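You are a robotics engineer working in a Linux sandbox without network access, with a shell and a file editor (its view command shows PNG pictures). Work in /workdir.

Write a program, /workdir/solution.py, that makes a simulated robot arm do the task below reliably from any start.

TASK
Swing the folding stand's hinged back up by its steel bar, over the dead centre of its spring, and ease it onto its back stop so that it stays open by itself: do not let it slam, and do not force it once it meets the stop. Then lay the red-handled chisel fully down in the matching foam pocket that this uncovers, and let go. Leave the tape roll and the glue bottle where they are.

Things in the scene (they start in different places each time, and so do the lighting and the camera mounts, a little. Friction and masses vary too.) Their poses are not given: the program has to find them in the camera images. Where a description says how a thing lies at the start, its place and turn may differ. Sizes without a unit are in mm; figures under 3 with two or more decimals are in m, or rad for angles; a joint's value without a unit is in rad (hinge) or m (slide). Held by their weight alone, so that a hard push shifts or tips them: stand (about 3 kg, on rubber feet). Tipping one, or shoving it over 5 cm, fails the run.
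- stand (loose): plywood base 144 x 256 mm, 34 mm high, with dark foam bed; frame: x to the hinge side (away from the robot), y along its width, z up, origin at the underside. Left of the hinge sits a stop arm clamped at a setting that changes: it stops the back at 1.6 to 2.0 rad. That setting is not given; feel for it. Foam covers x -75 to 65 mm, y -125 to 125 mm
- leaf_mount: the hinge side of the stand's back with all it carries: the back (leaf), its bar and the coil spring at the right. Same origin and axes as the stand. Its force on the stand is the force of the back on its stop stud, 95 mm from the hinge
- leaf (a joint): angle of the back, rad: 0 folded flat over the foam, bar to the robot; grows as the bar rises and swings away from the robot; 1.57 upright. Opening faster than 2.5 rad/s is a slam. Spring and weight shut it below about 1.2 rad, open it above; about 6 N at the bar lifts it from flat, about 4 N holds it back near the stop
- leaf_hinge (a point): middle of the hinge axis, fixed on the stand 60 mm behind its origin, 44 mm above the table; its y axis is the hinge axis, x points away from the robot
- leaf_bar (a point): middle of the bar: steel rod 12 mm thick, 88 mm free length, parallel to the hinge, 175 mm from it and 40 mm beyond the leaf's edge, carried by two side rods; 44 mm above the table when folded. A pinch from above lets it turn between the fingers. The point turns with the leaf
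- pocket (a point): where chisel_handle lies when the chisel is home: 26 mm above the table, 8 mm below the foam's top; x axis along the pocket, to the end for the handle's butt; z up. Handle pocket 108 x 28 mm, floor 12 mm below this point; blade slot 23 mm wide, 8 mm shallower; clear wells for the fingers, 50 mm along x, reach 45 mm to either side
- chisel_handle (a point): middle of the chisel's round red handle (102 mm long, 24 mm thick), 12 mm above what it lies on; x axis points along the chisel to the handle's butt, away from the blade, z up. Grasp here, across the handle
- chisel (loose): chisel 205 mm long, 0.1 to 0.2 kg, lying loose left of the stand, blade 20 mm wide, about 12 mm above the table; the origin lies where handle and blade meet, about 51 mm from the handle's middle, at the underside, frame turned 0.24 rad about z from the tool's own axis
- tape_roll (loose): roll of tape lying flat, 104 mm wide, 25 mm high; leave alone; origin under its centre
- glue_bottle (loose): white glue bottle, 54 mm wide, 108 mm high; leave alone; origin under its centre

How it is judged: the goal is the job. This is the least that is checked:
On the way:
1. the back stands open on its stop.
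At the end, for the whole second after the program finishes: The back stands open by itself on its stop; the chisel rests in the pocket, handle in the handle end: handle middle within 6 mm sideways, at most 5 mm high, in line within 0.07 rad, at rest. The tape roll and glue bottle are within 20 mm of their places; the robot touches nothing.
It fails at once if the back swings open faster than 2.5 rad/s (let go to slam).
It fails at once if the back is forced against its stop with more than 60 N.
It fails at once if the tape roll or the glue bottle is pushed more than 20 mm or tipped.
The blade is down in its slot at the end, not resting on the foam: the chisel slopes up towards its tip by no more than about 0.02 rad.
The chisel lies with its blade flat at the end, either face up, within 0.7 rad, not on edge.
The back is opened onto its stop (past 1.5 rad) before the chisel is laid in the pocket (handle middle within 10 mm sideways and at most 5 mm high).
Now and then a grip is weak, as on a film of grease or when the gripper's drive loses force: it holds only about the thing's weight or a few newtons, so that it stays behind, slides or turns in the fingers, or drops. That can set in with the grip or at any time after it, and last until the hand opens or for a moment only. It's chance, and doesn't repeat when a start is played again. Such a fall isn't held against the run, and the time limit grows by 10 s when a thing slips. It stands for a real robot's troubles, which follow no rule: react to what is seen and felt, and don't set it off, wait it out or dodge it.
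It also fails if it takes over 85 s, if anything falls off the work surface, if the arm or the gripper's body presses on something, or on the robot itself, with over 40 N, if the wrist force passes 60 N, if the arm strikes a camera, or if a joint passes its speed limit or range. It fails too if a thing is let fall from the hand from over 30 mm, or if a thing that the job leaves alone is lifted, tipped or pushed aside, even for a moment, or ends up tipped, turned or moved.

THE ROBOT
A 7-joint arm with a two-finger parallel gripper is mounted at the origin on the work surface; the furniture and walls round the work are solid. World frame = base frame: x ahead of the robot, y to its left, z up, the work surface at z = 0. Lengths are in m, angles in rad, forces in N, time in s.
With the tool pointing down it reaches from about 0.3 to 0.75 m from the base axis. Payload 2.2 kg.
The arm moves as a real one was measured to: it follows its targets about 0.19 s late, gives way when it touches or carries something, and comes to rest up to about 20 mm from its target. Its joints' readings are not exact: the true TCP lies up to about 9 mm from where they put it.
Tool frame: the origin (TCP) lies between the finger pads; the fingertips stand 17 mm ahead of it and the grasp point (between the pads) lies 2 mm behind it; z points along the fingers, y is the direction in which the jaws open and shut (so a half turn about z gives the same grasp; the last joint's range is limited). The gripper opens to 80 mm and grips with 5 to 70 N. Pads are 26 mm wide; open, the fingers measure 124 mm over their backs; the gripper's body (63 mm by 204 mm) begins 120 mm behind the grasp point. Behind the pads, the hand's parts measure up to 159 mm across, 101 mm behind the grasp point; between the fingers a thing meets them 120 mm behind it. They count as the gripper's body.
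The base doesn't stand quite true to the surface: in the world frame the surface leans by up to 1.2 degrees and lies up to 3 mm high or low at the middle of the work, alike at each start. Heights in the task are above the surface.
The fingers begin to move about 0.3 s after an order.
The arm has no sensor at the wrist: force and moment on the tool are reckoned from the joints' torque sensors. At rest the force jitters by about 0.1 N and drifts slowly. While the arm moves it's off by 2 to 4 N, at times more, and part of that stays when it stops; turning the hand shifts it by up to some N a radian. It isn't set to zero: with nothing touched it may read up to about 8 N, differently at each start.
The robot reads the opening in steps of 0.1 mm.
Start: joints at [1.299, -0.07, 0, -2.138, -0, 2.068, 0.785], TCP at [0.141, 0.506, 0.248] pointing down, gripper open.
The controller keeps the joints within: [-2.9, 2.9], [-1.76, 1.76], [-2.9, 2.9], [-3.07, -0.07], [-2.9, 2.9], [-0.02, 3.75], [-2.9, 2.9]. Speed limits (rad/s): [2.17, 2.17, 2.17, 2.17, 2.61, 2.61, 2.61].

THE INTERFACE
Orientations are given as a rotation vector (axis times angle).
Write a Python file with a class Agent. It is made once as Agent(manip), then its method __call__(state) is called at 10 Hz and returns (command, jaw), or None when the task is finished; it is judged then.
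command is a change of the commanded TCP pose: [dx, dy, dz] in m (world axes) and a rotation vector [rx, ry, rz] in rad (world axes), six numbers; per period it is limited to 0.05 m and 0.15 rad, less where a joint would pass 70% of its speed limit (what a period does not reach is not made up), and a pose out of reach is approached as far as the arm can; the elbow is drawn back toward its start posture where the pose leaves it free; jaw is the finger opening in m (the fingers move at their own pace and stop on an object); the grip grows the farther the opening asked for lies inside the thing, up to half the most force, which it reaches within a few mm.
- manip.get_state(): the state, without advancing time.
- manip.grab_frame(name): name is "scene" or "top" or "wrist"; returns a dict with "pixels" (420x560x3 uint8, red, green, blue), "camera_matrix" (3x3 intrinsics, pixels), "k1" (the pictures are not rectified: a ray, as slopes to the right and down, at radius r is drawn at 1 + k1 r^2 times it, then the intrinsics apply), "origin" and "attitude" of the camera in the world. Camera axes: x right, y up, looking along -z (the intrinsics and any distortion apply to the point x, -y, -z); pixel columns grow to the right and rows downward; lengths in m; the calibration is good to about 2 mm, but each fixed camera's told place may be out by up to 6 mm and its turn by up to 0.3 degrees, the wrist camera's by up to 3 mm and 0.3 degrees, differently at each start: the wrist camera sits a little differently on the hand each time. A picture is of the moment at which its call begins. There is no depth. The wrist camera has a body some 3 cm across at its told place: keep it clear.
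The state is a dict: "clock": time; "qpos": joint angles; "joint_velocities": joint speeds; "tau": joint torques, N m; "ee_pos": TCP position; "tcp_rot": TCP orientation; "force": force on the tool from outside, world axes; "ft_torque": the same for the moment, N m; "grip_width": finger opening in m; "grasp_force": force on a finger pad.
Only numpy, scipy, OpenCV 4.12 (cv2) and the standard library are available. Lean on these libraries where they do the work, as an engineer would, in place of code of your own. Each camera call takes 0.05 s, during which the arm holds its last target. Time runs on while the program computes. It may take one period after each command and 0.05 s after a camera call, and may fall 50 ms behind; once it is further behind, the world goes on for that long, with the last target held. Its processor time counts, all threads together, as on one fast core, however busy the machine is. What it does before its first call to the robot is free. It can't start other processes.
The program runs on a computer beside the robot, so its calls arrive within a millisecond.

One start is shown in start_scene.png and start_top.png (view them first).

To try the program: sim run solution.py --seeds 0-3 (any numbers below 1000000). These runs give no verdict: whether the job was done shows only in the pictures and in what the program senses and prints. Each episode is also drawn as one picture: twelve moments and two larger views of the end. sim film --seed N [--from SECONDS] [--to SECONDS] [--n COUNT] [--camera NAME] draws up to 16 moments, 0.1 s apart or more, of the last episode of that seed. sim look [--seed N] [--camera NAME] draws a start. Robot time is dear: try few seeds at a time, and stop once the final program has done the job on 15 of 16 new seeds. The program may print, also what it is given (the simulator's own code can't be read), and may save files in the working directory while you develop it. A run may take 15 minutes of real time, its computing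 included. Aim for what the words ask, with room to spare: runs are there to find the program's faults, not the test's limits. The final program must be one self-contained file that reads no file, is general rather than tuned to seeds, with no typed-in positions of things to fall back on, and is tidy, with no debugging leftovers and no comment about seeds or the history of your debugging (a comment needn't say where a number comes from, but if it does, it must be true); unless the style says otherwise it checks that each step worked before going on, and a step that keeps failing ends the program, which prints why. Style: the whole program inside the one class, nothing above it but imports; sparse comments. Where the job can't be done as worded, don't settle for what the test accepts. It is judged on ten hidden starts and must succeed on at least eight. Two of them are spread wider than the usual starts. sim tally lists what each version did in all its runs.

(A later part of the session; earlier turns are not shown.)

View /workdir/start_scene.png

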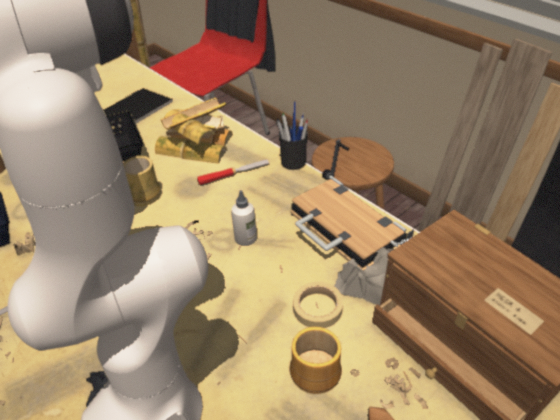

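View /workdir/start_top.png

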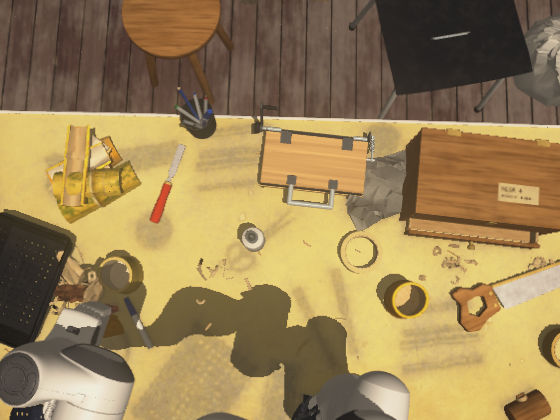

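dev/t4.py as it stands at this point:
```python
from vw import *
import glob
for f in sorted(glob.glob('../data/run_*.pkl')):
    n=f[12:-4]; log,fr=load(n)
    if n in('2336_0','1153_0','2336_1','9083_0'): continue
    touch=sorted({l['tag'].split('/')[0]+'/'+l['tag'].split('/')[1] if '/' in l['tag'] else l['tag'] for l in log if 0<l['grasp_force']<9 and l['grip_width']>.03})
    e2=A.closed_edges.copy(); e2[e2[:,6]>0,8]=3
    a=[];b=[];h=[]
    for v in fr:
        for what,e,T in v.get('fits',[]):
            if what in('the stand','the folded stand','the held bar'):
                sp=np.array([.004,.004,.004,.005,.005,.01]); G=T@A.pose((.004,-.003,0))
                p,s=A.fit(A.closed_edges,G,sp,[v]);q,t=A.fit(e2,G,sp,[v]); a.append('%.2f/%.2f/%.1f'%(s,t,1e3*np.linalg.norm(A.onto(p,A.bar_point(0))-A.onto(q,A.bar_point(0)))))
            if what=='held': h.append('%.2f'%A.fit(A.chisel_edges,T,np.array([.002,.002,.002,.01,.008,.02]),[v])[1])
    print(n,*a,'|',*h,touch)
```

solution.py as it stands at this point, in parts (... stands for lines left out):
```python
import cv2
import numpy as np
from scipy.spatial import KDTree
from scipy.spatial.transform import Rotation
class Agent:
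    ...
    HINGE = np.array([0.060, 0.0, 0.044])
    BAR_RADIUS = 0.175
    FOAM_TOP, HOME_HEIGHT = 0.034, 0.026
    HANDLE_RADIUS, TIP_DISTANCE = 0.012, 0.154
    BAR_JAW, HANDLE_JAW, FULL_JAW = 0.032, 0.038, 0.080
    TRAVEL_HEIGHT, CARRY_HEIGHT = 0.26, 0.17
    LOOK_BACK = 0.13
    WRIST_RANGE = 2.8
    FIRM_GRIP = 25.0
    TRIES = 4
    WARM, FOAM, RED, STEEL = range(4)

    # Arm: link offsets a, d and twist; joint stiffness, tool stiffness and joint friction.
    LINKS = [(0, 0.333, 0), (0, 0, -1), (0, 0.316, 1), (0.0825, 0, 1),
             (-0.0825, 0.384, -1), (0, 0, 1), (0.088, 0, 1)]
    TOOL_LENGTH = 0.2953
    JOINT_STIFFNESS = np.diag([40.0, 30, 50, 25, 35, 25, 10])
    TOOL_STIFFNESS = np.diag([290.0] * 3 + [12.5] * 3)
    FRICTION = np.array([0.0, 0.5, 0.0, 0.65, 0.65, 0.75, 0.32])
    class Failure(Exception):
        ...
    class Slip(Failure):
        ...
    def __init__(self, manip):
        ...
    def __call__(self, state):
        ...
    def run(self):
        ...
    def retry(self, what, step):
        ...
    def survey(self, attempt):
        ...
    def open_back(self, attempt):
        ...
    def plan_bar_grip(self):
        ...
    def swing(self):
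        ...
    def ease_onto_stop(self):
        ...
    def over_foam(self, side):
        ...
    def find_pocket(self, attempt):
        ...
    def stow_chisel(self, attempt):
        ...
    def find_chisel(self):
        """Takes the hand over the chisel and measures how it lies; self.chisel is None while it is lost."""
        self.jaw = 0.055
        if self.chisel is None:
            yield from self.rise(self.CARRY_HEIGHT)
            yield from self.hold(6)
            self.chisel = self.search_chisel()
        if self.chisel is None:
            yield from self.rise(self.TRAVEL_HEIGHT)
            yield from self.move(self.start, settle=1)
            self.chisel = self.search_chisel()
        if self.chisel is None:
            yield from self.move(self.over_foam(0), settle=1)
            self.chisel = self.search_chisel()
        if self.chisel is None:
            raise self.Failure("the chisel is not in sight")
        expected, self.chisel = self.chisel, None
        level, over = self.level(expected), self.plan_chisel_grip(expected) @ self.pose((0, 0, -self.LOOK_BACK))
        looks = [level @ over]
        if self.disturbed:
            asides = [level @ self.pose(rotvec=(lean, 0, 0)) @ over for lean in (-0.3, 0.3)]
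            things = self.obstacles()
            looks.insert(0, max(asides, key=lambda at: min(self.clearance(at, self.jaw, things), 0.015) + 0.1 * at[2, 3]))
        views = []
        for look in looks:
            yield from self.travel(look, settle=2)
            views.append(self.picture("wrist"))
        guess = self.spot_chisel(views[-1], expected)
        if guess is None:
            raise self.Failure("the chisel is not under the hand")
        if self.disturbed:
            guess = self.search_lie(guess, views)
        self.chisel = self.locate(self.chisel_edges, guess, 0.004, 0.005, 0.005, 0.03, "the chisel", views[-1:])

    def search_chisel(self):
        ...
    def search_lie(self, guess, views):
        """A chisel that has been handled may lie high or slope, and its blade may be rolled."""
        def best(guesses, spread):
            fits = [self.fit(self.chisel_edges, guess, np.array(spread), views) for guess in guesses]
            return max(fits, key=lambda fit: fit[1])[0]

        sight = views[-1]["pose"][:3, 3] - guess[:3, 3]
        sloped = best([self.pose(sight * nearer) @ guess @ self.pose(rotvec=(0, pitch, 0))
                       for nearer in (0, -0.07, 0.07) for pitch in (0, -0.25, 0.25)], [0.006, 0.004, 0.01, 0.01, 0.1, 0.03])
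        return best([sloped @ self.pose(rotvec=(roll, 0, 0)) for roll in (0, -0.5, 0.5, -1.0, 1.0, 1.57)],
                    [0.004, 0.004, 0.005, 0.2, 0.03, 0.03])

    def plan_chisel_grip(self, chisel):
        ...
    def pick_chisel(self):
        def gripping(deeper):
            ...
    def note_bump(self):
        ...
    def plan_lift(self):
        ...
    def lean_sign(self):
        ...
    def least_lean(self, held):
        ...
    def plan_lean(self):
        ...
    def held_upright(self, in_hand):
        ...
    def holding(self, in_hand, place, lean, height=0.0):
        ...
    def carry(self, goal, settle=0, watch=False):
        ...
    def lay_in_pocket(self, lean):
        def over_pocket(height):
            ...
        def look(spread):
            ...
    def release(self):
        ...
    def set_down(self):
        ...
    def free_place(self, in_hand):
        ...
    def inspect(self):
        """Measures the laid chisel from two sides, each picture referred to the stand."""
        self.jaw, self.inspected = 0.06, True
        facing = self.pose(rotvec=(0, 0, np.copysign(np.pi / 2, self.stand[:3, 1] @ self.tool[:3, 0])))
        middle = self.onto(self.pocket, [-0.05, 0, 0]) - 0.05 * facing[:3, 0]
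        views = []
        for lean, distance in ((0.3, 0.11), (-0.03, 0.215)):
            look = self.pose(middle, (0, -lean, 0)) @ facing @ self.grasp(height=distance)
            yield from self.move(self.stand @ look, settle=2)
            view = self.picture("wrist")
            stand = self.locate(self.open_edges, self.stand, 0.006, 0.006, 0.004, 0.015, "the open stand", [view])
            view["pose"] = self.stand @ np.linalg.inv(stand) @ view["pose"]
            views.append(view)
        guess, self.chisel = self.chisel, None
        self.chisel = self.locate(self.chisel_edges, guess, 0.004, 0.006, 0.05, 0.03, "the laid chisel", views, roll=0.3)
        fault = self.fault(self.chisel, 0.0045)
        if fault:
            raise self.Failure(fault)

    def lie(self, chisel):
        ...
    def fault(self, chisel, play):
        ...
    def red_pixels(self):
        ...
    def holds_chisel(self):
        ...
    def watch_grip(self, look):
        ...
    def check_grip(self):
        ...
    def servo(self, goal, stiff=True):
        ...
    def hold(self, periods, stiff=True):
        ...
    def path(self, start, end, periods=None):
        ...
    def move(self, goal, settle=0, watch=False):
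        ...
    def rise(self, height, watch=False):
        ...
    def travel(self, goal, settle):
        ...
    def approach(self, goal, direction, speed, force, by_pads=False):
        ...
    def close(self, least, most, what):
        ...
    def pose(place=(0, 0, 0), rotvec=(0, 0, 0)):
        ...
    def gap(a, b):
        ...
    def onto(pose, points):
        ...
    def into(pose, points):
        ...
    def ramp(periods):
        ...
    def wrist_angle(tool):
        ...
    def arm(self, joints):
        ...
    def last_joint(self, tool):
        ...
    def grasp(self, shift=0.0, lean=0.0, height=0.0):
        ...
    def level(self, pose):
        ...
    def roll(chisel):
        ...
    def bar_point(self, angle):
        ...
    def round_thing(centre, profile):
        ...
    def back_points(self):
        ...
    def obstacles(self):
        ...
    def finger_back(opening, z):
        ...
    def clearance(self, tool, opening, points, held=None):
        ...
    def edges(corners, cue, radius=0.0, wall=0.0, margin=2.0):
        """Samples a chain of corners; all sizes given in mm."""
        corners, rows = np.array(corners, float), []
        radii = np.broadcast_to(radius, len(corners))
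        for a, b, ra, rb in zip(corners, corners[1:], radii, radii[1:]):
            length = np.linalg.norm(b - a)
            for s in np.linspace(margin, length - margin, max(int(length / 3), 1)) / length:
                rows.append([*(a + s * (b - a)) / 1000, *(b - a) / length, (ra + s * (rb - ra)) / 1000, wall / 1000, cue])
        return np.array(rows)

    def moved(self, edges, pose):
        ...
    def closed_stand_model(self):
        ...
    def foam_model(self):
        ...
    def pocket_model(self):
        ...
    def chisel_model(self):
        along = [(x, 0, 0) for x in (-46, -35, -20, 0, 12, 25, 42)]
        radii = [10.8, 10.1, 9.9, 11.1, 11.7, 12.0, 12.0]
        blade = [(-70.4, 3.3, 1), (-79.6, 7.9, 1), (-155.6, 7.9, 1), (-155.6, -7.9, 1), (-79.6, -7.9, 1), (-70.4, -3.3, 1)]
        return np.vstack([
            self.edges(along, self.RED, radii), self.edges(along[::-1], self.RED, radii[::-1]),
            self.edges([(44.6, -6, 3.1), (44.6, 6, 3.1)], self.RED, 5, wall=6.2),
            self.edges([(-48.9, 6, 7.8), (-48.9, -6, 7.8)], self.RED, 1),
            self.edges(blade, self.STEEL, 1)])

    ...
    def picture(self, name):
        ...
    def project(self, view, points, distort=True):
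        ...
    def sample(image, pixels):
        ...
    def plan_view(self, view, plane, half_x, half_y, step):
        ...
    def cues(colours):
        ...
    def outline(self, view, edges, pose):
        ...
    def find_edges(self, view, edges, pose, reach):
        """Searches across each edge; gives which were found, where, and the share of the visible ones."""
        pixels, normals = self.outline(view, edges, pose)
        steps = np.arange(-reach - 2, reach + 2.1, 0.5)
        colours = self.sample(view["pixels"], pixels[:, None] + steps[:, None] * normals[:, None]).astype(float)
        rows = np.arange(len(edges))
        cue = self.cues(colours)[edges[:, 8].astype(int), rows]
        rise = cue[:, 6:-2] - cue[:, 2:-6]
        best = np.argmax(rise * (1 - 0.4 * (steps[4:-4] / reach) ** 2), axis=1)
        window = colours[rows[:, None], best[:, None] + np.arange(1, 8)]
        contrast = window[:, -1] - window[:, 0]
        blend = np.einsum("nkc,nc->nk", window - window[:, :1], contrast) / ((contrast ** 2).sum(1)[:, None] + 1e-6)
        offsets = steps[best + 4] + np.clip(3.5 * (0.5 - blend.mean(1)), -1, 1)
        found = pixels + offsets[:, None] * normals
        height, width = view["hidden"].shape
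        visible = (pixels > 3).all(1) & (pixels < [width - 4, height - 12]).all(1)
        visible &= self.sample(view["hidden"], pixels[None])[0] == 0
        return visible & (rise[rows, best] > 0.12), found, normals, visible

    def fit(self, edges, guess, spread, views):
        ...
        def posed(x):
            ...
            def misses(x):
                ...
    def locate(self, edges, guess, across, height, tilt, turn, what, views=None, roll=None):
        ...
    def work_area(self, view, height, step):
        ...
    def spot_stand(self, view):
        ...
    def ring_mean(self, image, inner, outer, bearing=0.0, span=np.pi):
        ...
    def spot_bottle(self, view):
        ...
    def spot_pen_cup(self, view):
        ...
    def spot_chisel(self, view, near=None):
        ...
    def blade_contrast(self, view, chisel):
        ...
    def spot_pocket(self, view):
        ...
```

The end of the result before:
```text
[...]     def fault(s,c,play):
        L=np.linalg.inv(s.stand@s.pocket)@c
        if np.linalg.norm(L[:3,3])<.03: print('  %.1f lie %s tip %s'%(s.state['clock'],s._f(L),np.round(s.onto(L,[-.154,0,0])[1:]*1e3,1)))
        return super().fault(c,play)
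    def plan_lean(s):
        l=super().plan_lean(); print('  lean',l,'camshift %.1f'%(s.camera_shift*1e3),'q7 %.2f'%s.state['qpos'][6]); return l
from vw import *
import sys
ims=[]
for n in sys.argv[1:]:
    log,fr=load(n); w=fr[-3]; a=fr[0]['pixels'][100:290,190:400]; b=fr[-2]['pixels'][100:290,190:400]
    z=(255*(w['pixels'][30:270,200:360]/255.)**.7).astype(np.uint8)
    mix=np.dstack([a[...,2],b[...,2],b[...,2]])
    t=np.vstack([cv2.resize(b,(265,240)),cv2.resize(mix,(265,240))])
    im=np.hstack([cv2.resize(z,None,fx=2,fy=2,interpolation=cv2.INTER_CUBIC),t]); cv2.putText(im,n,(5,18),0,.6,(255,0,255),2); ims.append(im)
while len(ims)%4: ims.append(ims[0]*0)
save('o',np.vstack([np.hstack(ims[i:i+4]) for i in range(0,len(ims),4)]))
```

```bash
cd /workdir; cat -n solution.py | sed -n 900,1100p; awk 'length>120{print FILENAME": "FNR": "length}' solution.py
```

```text
   900	            scores = cv2.filter2D(np.clip(warm, 0, 0.6), -1, cv2.warpAffine(pattern, spin, (size, size)))
   901	            _, score, _, (column, row) = cv2.minMaxLoc(scores)
   902	            if score > best[0]:
   903	                best = (score, self.pose(points[row, column] * [1, 1, 0], (0, 0, turn)))
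   904	        return self.locate(self.closed_edges, best[1], 0.003, 0.001, 0.002, 0.03, "the stand", [view])
   905	
   906	    def ring_mean(self, image, inner, outer, bearing=0.0, span=np.pi):
   907	        """Mean over a ring, or a sector of it, about each pixel of a 2 mm plan view."""
   908	        y, x = np.mgrid[-28:29, -28:29] * 0.002
   909	        place = (x + 1j * y) * np.exp(-1j * bearing)
   910	        ring = (abs(place) >= inner) & (abs(place) < outer) & (abs(np.angle(place)) <= span)
   911	        return cv2.filter2D(image, -1, ring / ring.sum())
   912	
   913	    def spot_bottle(self, view):
   914	        """A white shoulder round a dark cap, on the coloured bench."""
   915	        colours, points = self.work_area(view, 0.08, 0.002)
   916	        warm = np.clip(self.cues(colours)[self.WARM], 0, 0.5)
   917	        blue = np.log(colours[..., 2] + 20)
   918	        greyer = self.ring_mean(warm, 0.031, 0.04) - self.ring_mean(warm, 0, 0.024)
   919	        capped = self.ring_mean(blue, 0.017, 0.024) - self.ring_mean(blue, 0, 0.012)
   920	        _, score, _, (column, row) = cv2.minMaxLoc(np.minimum(greyer, capped / 2))
   921	        if score < 0.08:
   922	            return np.zeros((0, 3))
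   923	        profile = [(0.027, z) for z in (0.02, 0.04, 0.06, 0.08)] + [(0.015, 0.095), (0.006, 0.108)]
   924	        return self.round_thing(points[row, column], profile)
   925	
   926	    def spot_pen_cup(self, view):
   927	        """A black cup with blue pens, whose round foot shows against the bench on the camera's side."""
   928	        colours, points = self.work_area(view, 0.0, 0.002)
   929	        yellow = (colours[..., 1] - colours[..., 2]) / (colours[..., 1] + colours[..., 2] + 8)
   930	        bench = np.clip(yellow / np.percentile(yellow, 75), 0, 0.8)
   931	        cue = bench + 0.5 * np.log(colours[..., 1] + 10)
   932	        steps = [self.ring_mean(cue, 0.035, 0.043, bearing, 0.4) - self.ring_mean(cue, 0.022, 0.032, bearing, 0.4)
   933	                 for bearing in np.pi + np.array([-0.7, 0.1, 0.9])]
   934	        scores = np.min(steps, axis=0) + np.mean(steps, axis=0) + self.ring_mean(bench, 0.036, 0.05, np.pi, 1.0)
   935	        scores += 5 * cv2.dilate(np.clip(-self.cues(colours)[self.WARM], 0, 0.3), np.ones((41, 41)))
   936	        scores -= self.ring_mean(cue - np.median(cue), 0, 0.03)
   937	        _, score, _, (column, row) = cv2.minMaxLoc(scores * (self.into(self.stand, points)[..., 1] > 0.1))
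   938	        if score < 2.2:
   939	            return np.zeros((0, 3))
   940	        return self.round_thing(points[row, column], [(0.043, z) for z in np.linspace(0.015, 0.105, 7)])
   941	
   942	    def spot_chisel(self, view, near=None):
   943	        """The red blob of the handle's size; the blade is at its greyer end."""
   944	        if near is None:
   945	            colours, points = self.work_area(view, self.HANDLE_RADIUS, 0.002)
   946	        else:
   947	            colours, points = self.plan_view(view, self.pose(near[:3, 3]), 0.1, 0.1, 0.001)
   948	        red = (self.cues(colours)[self.RED] < -0.15).astype(np.uint8)
   949	        _, labels, stats, _ = cv2.connectedComponentsWithStats(red)
   950	        for label in 1 + np.argsort(-stats[1:, cv2.CC_STAT_AREA])[:4]:
   951	            blob = points[labels == label]
   952	            axis = np.linalg.svd(blob - blob.mean(0), full_matrices=False)[2][0]
   953	            pose = self.pose(blob.mean(0), (0, 0, np.arctan2(axis[1], axis[0])))
   954	            local = self.into(pose, blob)
   955	            length, width, _ = np.ptp(local, axis=0)
   956	            if not (0.08 < length < 0.135 and 0.012 < width < 0.036):
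   957	                continue
   958	            pose = pose @ self.pose((local[:, 0].max() - length / 2, 0, 0))
   959	            options = [pose, pose @ self.pose(rotvec=(0, 0, np.pi))]
   960	            if near is not None:
   961	                return self.level(max(options, key=lambda option: option[:3, 0] @ near[:3, 0]))
   962	            pose = max(options, key=lambda option: self.blade_contrast(view, option))
   963	            x, y, _ = self.into(self.stand, pose[:3, 3])
   964	            if -0.08 < x < 0.07 and abs(y) < 0.13:
   965	                sight = view["pose"][:3, 3] - pose[:3, 3]
   966	                pose[:3, 3] += sight * self.FOAM_TOP / sight[2]
   967	            return self.pose(self.top_shift) @ pose
   968	        return None
   969	
   970	    def blade_contrast(self, view, chisel):
   971	        strip = self.plan_view(view, chisel @ self.pose((-0.11, 0, 0)), 0.035, 0.0201, 0.002)[0]
   972	        cue = self.cues(strip)[self.STEEL]
   973	        return np.median(np.minimum(cue[:3].mean(0), cue[-3:].mean(0)) - cue[8:13].mean(0))
   974	
   975	    def spot_pocket(self, view):
   976	        """Matches the light cross of the pocket's floor; the blade slot runs towards the roomier side."""
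   977	        floor = self.stand @ self.pose((-0.005, 0, self.HOME_HEIGHT))
   978	        colours, points = self.plan_view(view, floor, 0.07, 0.125, 0.001)
   979	        cross = np.zeros((117, 99), np.float32)
   980	        cross[4:-4, 35:-35] = cross[33:-33, 4:-4] = 1
   981	        scores = cv2.matchTemplate(self.cues(colours)[self.FOAM], cross, cv2.TM_CCOEFF_NORMED)
   982	        _, score, _, (column, row) = cv2.minMaxLoc(scores)
   983	        if score < 0.5:
   984	            raise self.Failure("no pocket shows in the foam")
   985	        x, y, _ = self.into(self.stand, points[row + 58, column + 49])
   986	        return self.stand @ self.pose((x, y, self.HOME_HEIGHT), (0, 0, np.copysign(np.pi / 2, y)))
solution.py: 241: 122
solution.py: 265: 124
solution.py: 476: 121
solution.py: 734: 122
solution.py: 769: 123
```

```bash
cd /workdir; cp solution.py dev/solution_before_tidy.py; python3 - <<'E'
s=open('solution.py').read()
def rep(a,b):
    global s
    assert s.count(a)==1,a
    s=s.replace(a,b)
rep("""            looks.insert(0, max(asides, key=lambda at: min(self.clearance(at, self.jaw, things), 0.015) + 0.1 * at[2, 3]))
""","""            aside = max(asides, key=lambda at: min(self.clearance(at, self.jaw, things), 0.015) + 0.1 * at[2, 3])
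            looks.insert(0, aside)
""")
rep("""                       for nearer in (0, -0.07, 0.07) for pitch in (0, -0.25, 0.25)], [0.006, 0.004, 0.01, 0.01, 0.1, 0.03])
""","""                       for nearer in (0, -0.07, 0.07) for pitch in (0, -0.25, 0.25)],
                      [0.006, 0.004, 0.01, 0.01, 0.1, 0.03])
""")
rep("""        self.chisel = self.locate(self.chisel_edges, guess, 0.004, 0.006, 0.05, 0.03, "the laid chisel", views, roll=0.3)
""","""        self.chisel = self.locate(self.chisel_edges, guess, 0.004, 0.006, 0.05, 0.03, "the chisel", views, roll=0.3)
""")
rep("""                rows.append([*(a + s * (b - a)) / 1000, *(b - a) / length, (ra + s * (rb - ra)) / 1000, wall / 1000, cue])
""","""                point, thickness = a + s * (b - a), ra + s * (rb - ra)
                rows.append([*point / 1000, *(b - a) / length, thickness / 1000, wall / 1000, cue])
""")
rep("""        blade = [(-70.4, 3.3, 1), (-79.6, 7.9, 1), (-155.6, 7.9, 1), (-155.6, -7.9, 1), (-79.6, -7.9, 1), (-70.4, -3.3, 1)]
""","""        side = [(-70.4, 3.3, 1), (-79.6, 7.9, 1), (-155.6, 7.9, 1)]
        blade = side + [(x, -y, z) for x, y, z in side[::-1]]
""")
rep('''"""Searches across each edge; gives which were found, where, and the share of the visible ones."""''',
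    '''"""Searches across each edge point; gives which were found, where, their normals and which are visible."""''')
rep("# Arm: link offsets a, d and twist; joint stiffness","# Arm: link offsets a, d and twist in quarter turns; joint stiffness")
open('solution.py','w').write(s)
E
awk 'length>120{print FILENAME": "FNR": "length}' solution.py
cd dev; python3 - <<'E'
import sys; sys.path.insert(0,'..')
import numpy as np, pickle, glob, importlib
import solution, solution_before_tidy as old
a=solution.Agent(None); b=old.Agent(None)
print(np.abs(a.chisel_edges-b.chisel_edges).max(), np.abs(a.closed_edges-b.closed_edges).max())
f=sorted(glob.glob('../data/run_*.pkl'))[-1]
log,fr=pickle.load(open(f,'rb'))
v=dict(fr[1]); what,edges,p=v['fits'][0]
v['pixels']=np.zeros_like(v['pixels'])
try: print(a.locate(edges,p,.003,.003,.003,.01,'x',[v]))
except a.Failure as e: print('Failure',e)
t=dict(fr[0]); t['pixels']=np.full_like(t['pixels'],90)
for fn in (a.spot_stand,a.spot_chisel,a.spot_bottle):
    try: print(fn(t))
    except a.Failure as e: print('Failure',e)
E
rm -rf /workdir/__pycache__
```

```text
0.0 0.0
Failure x is not seen where it should be
Failure the stand is not seen where it should be
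None
[]
```

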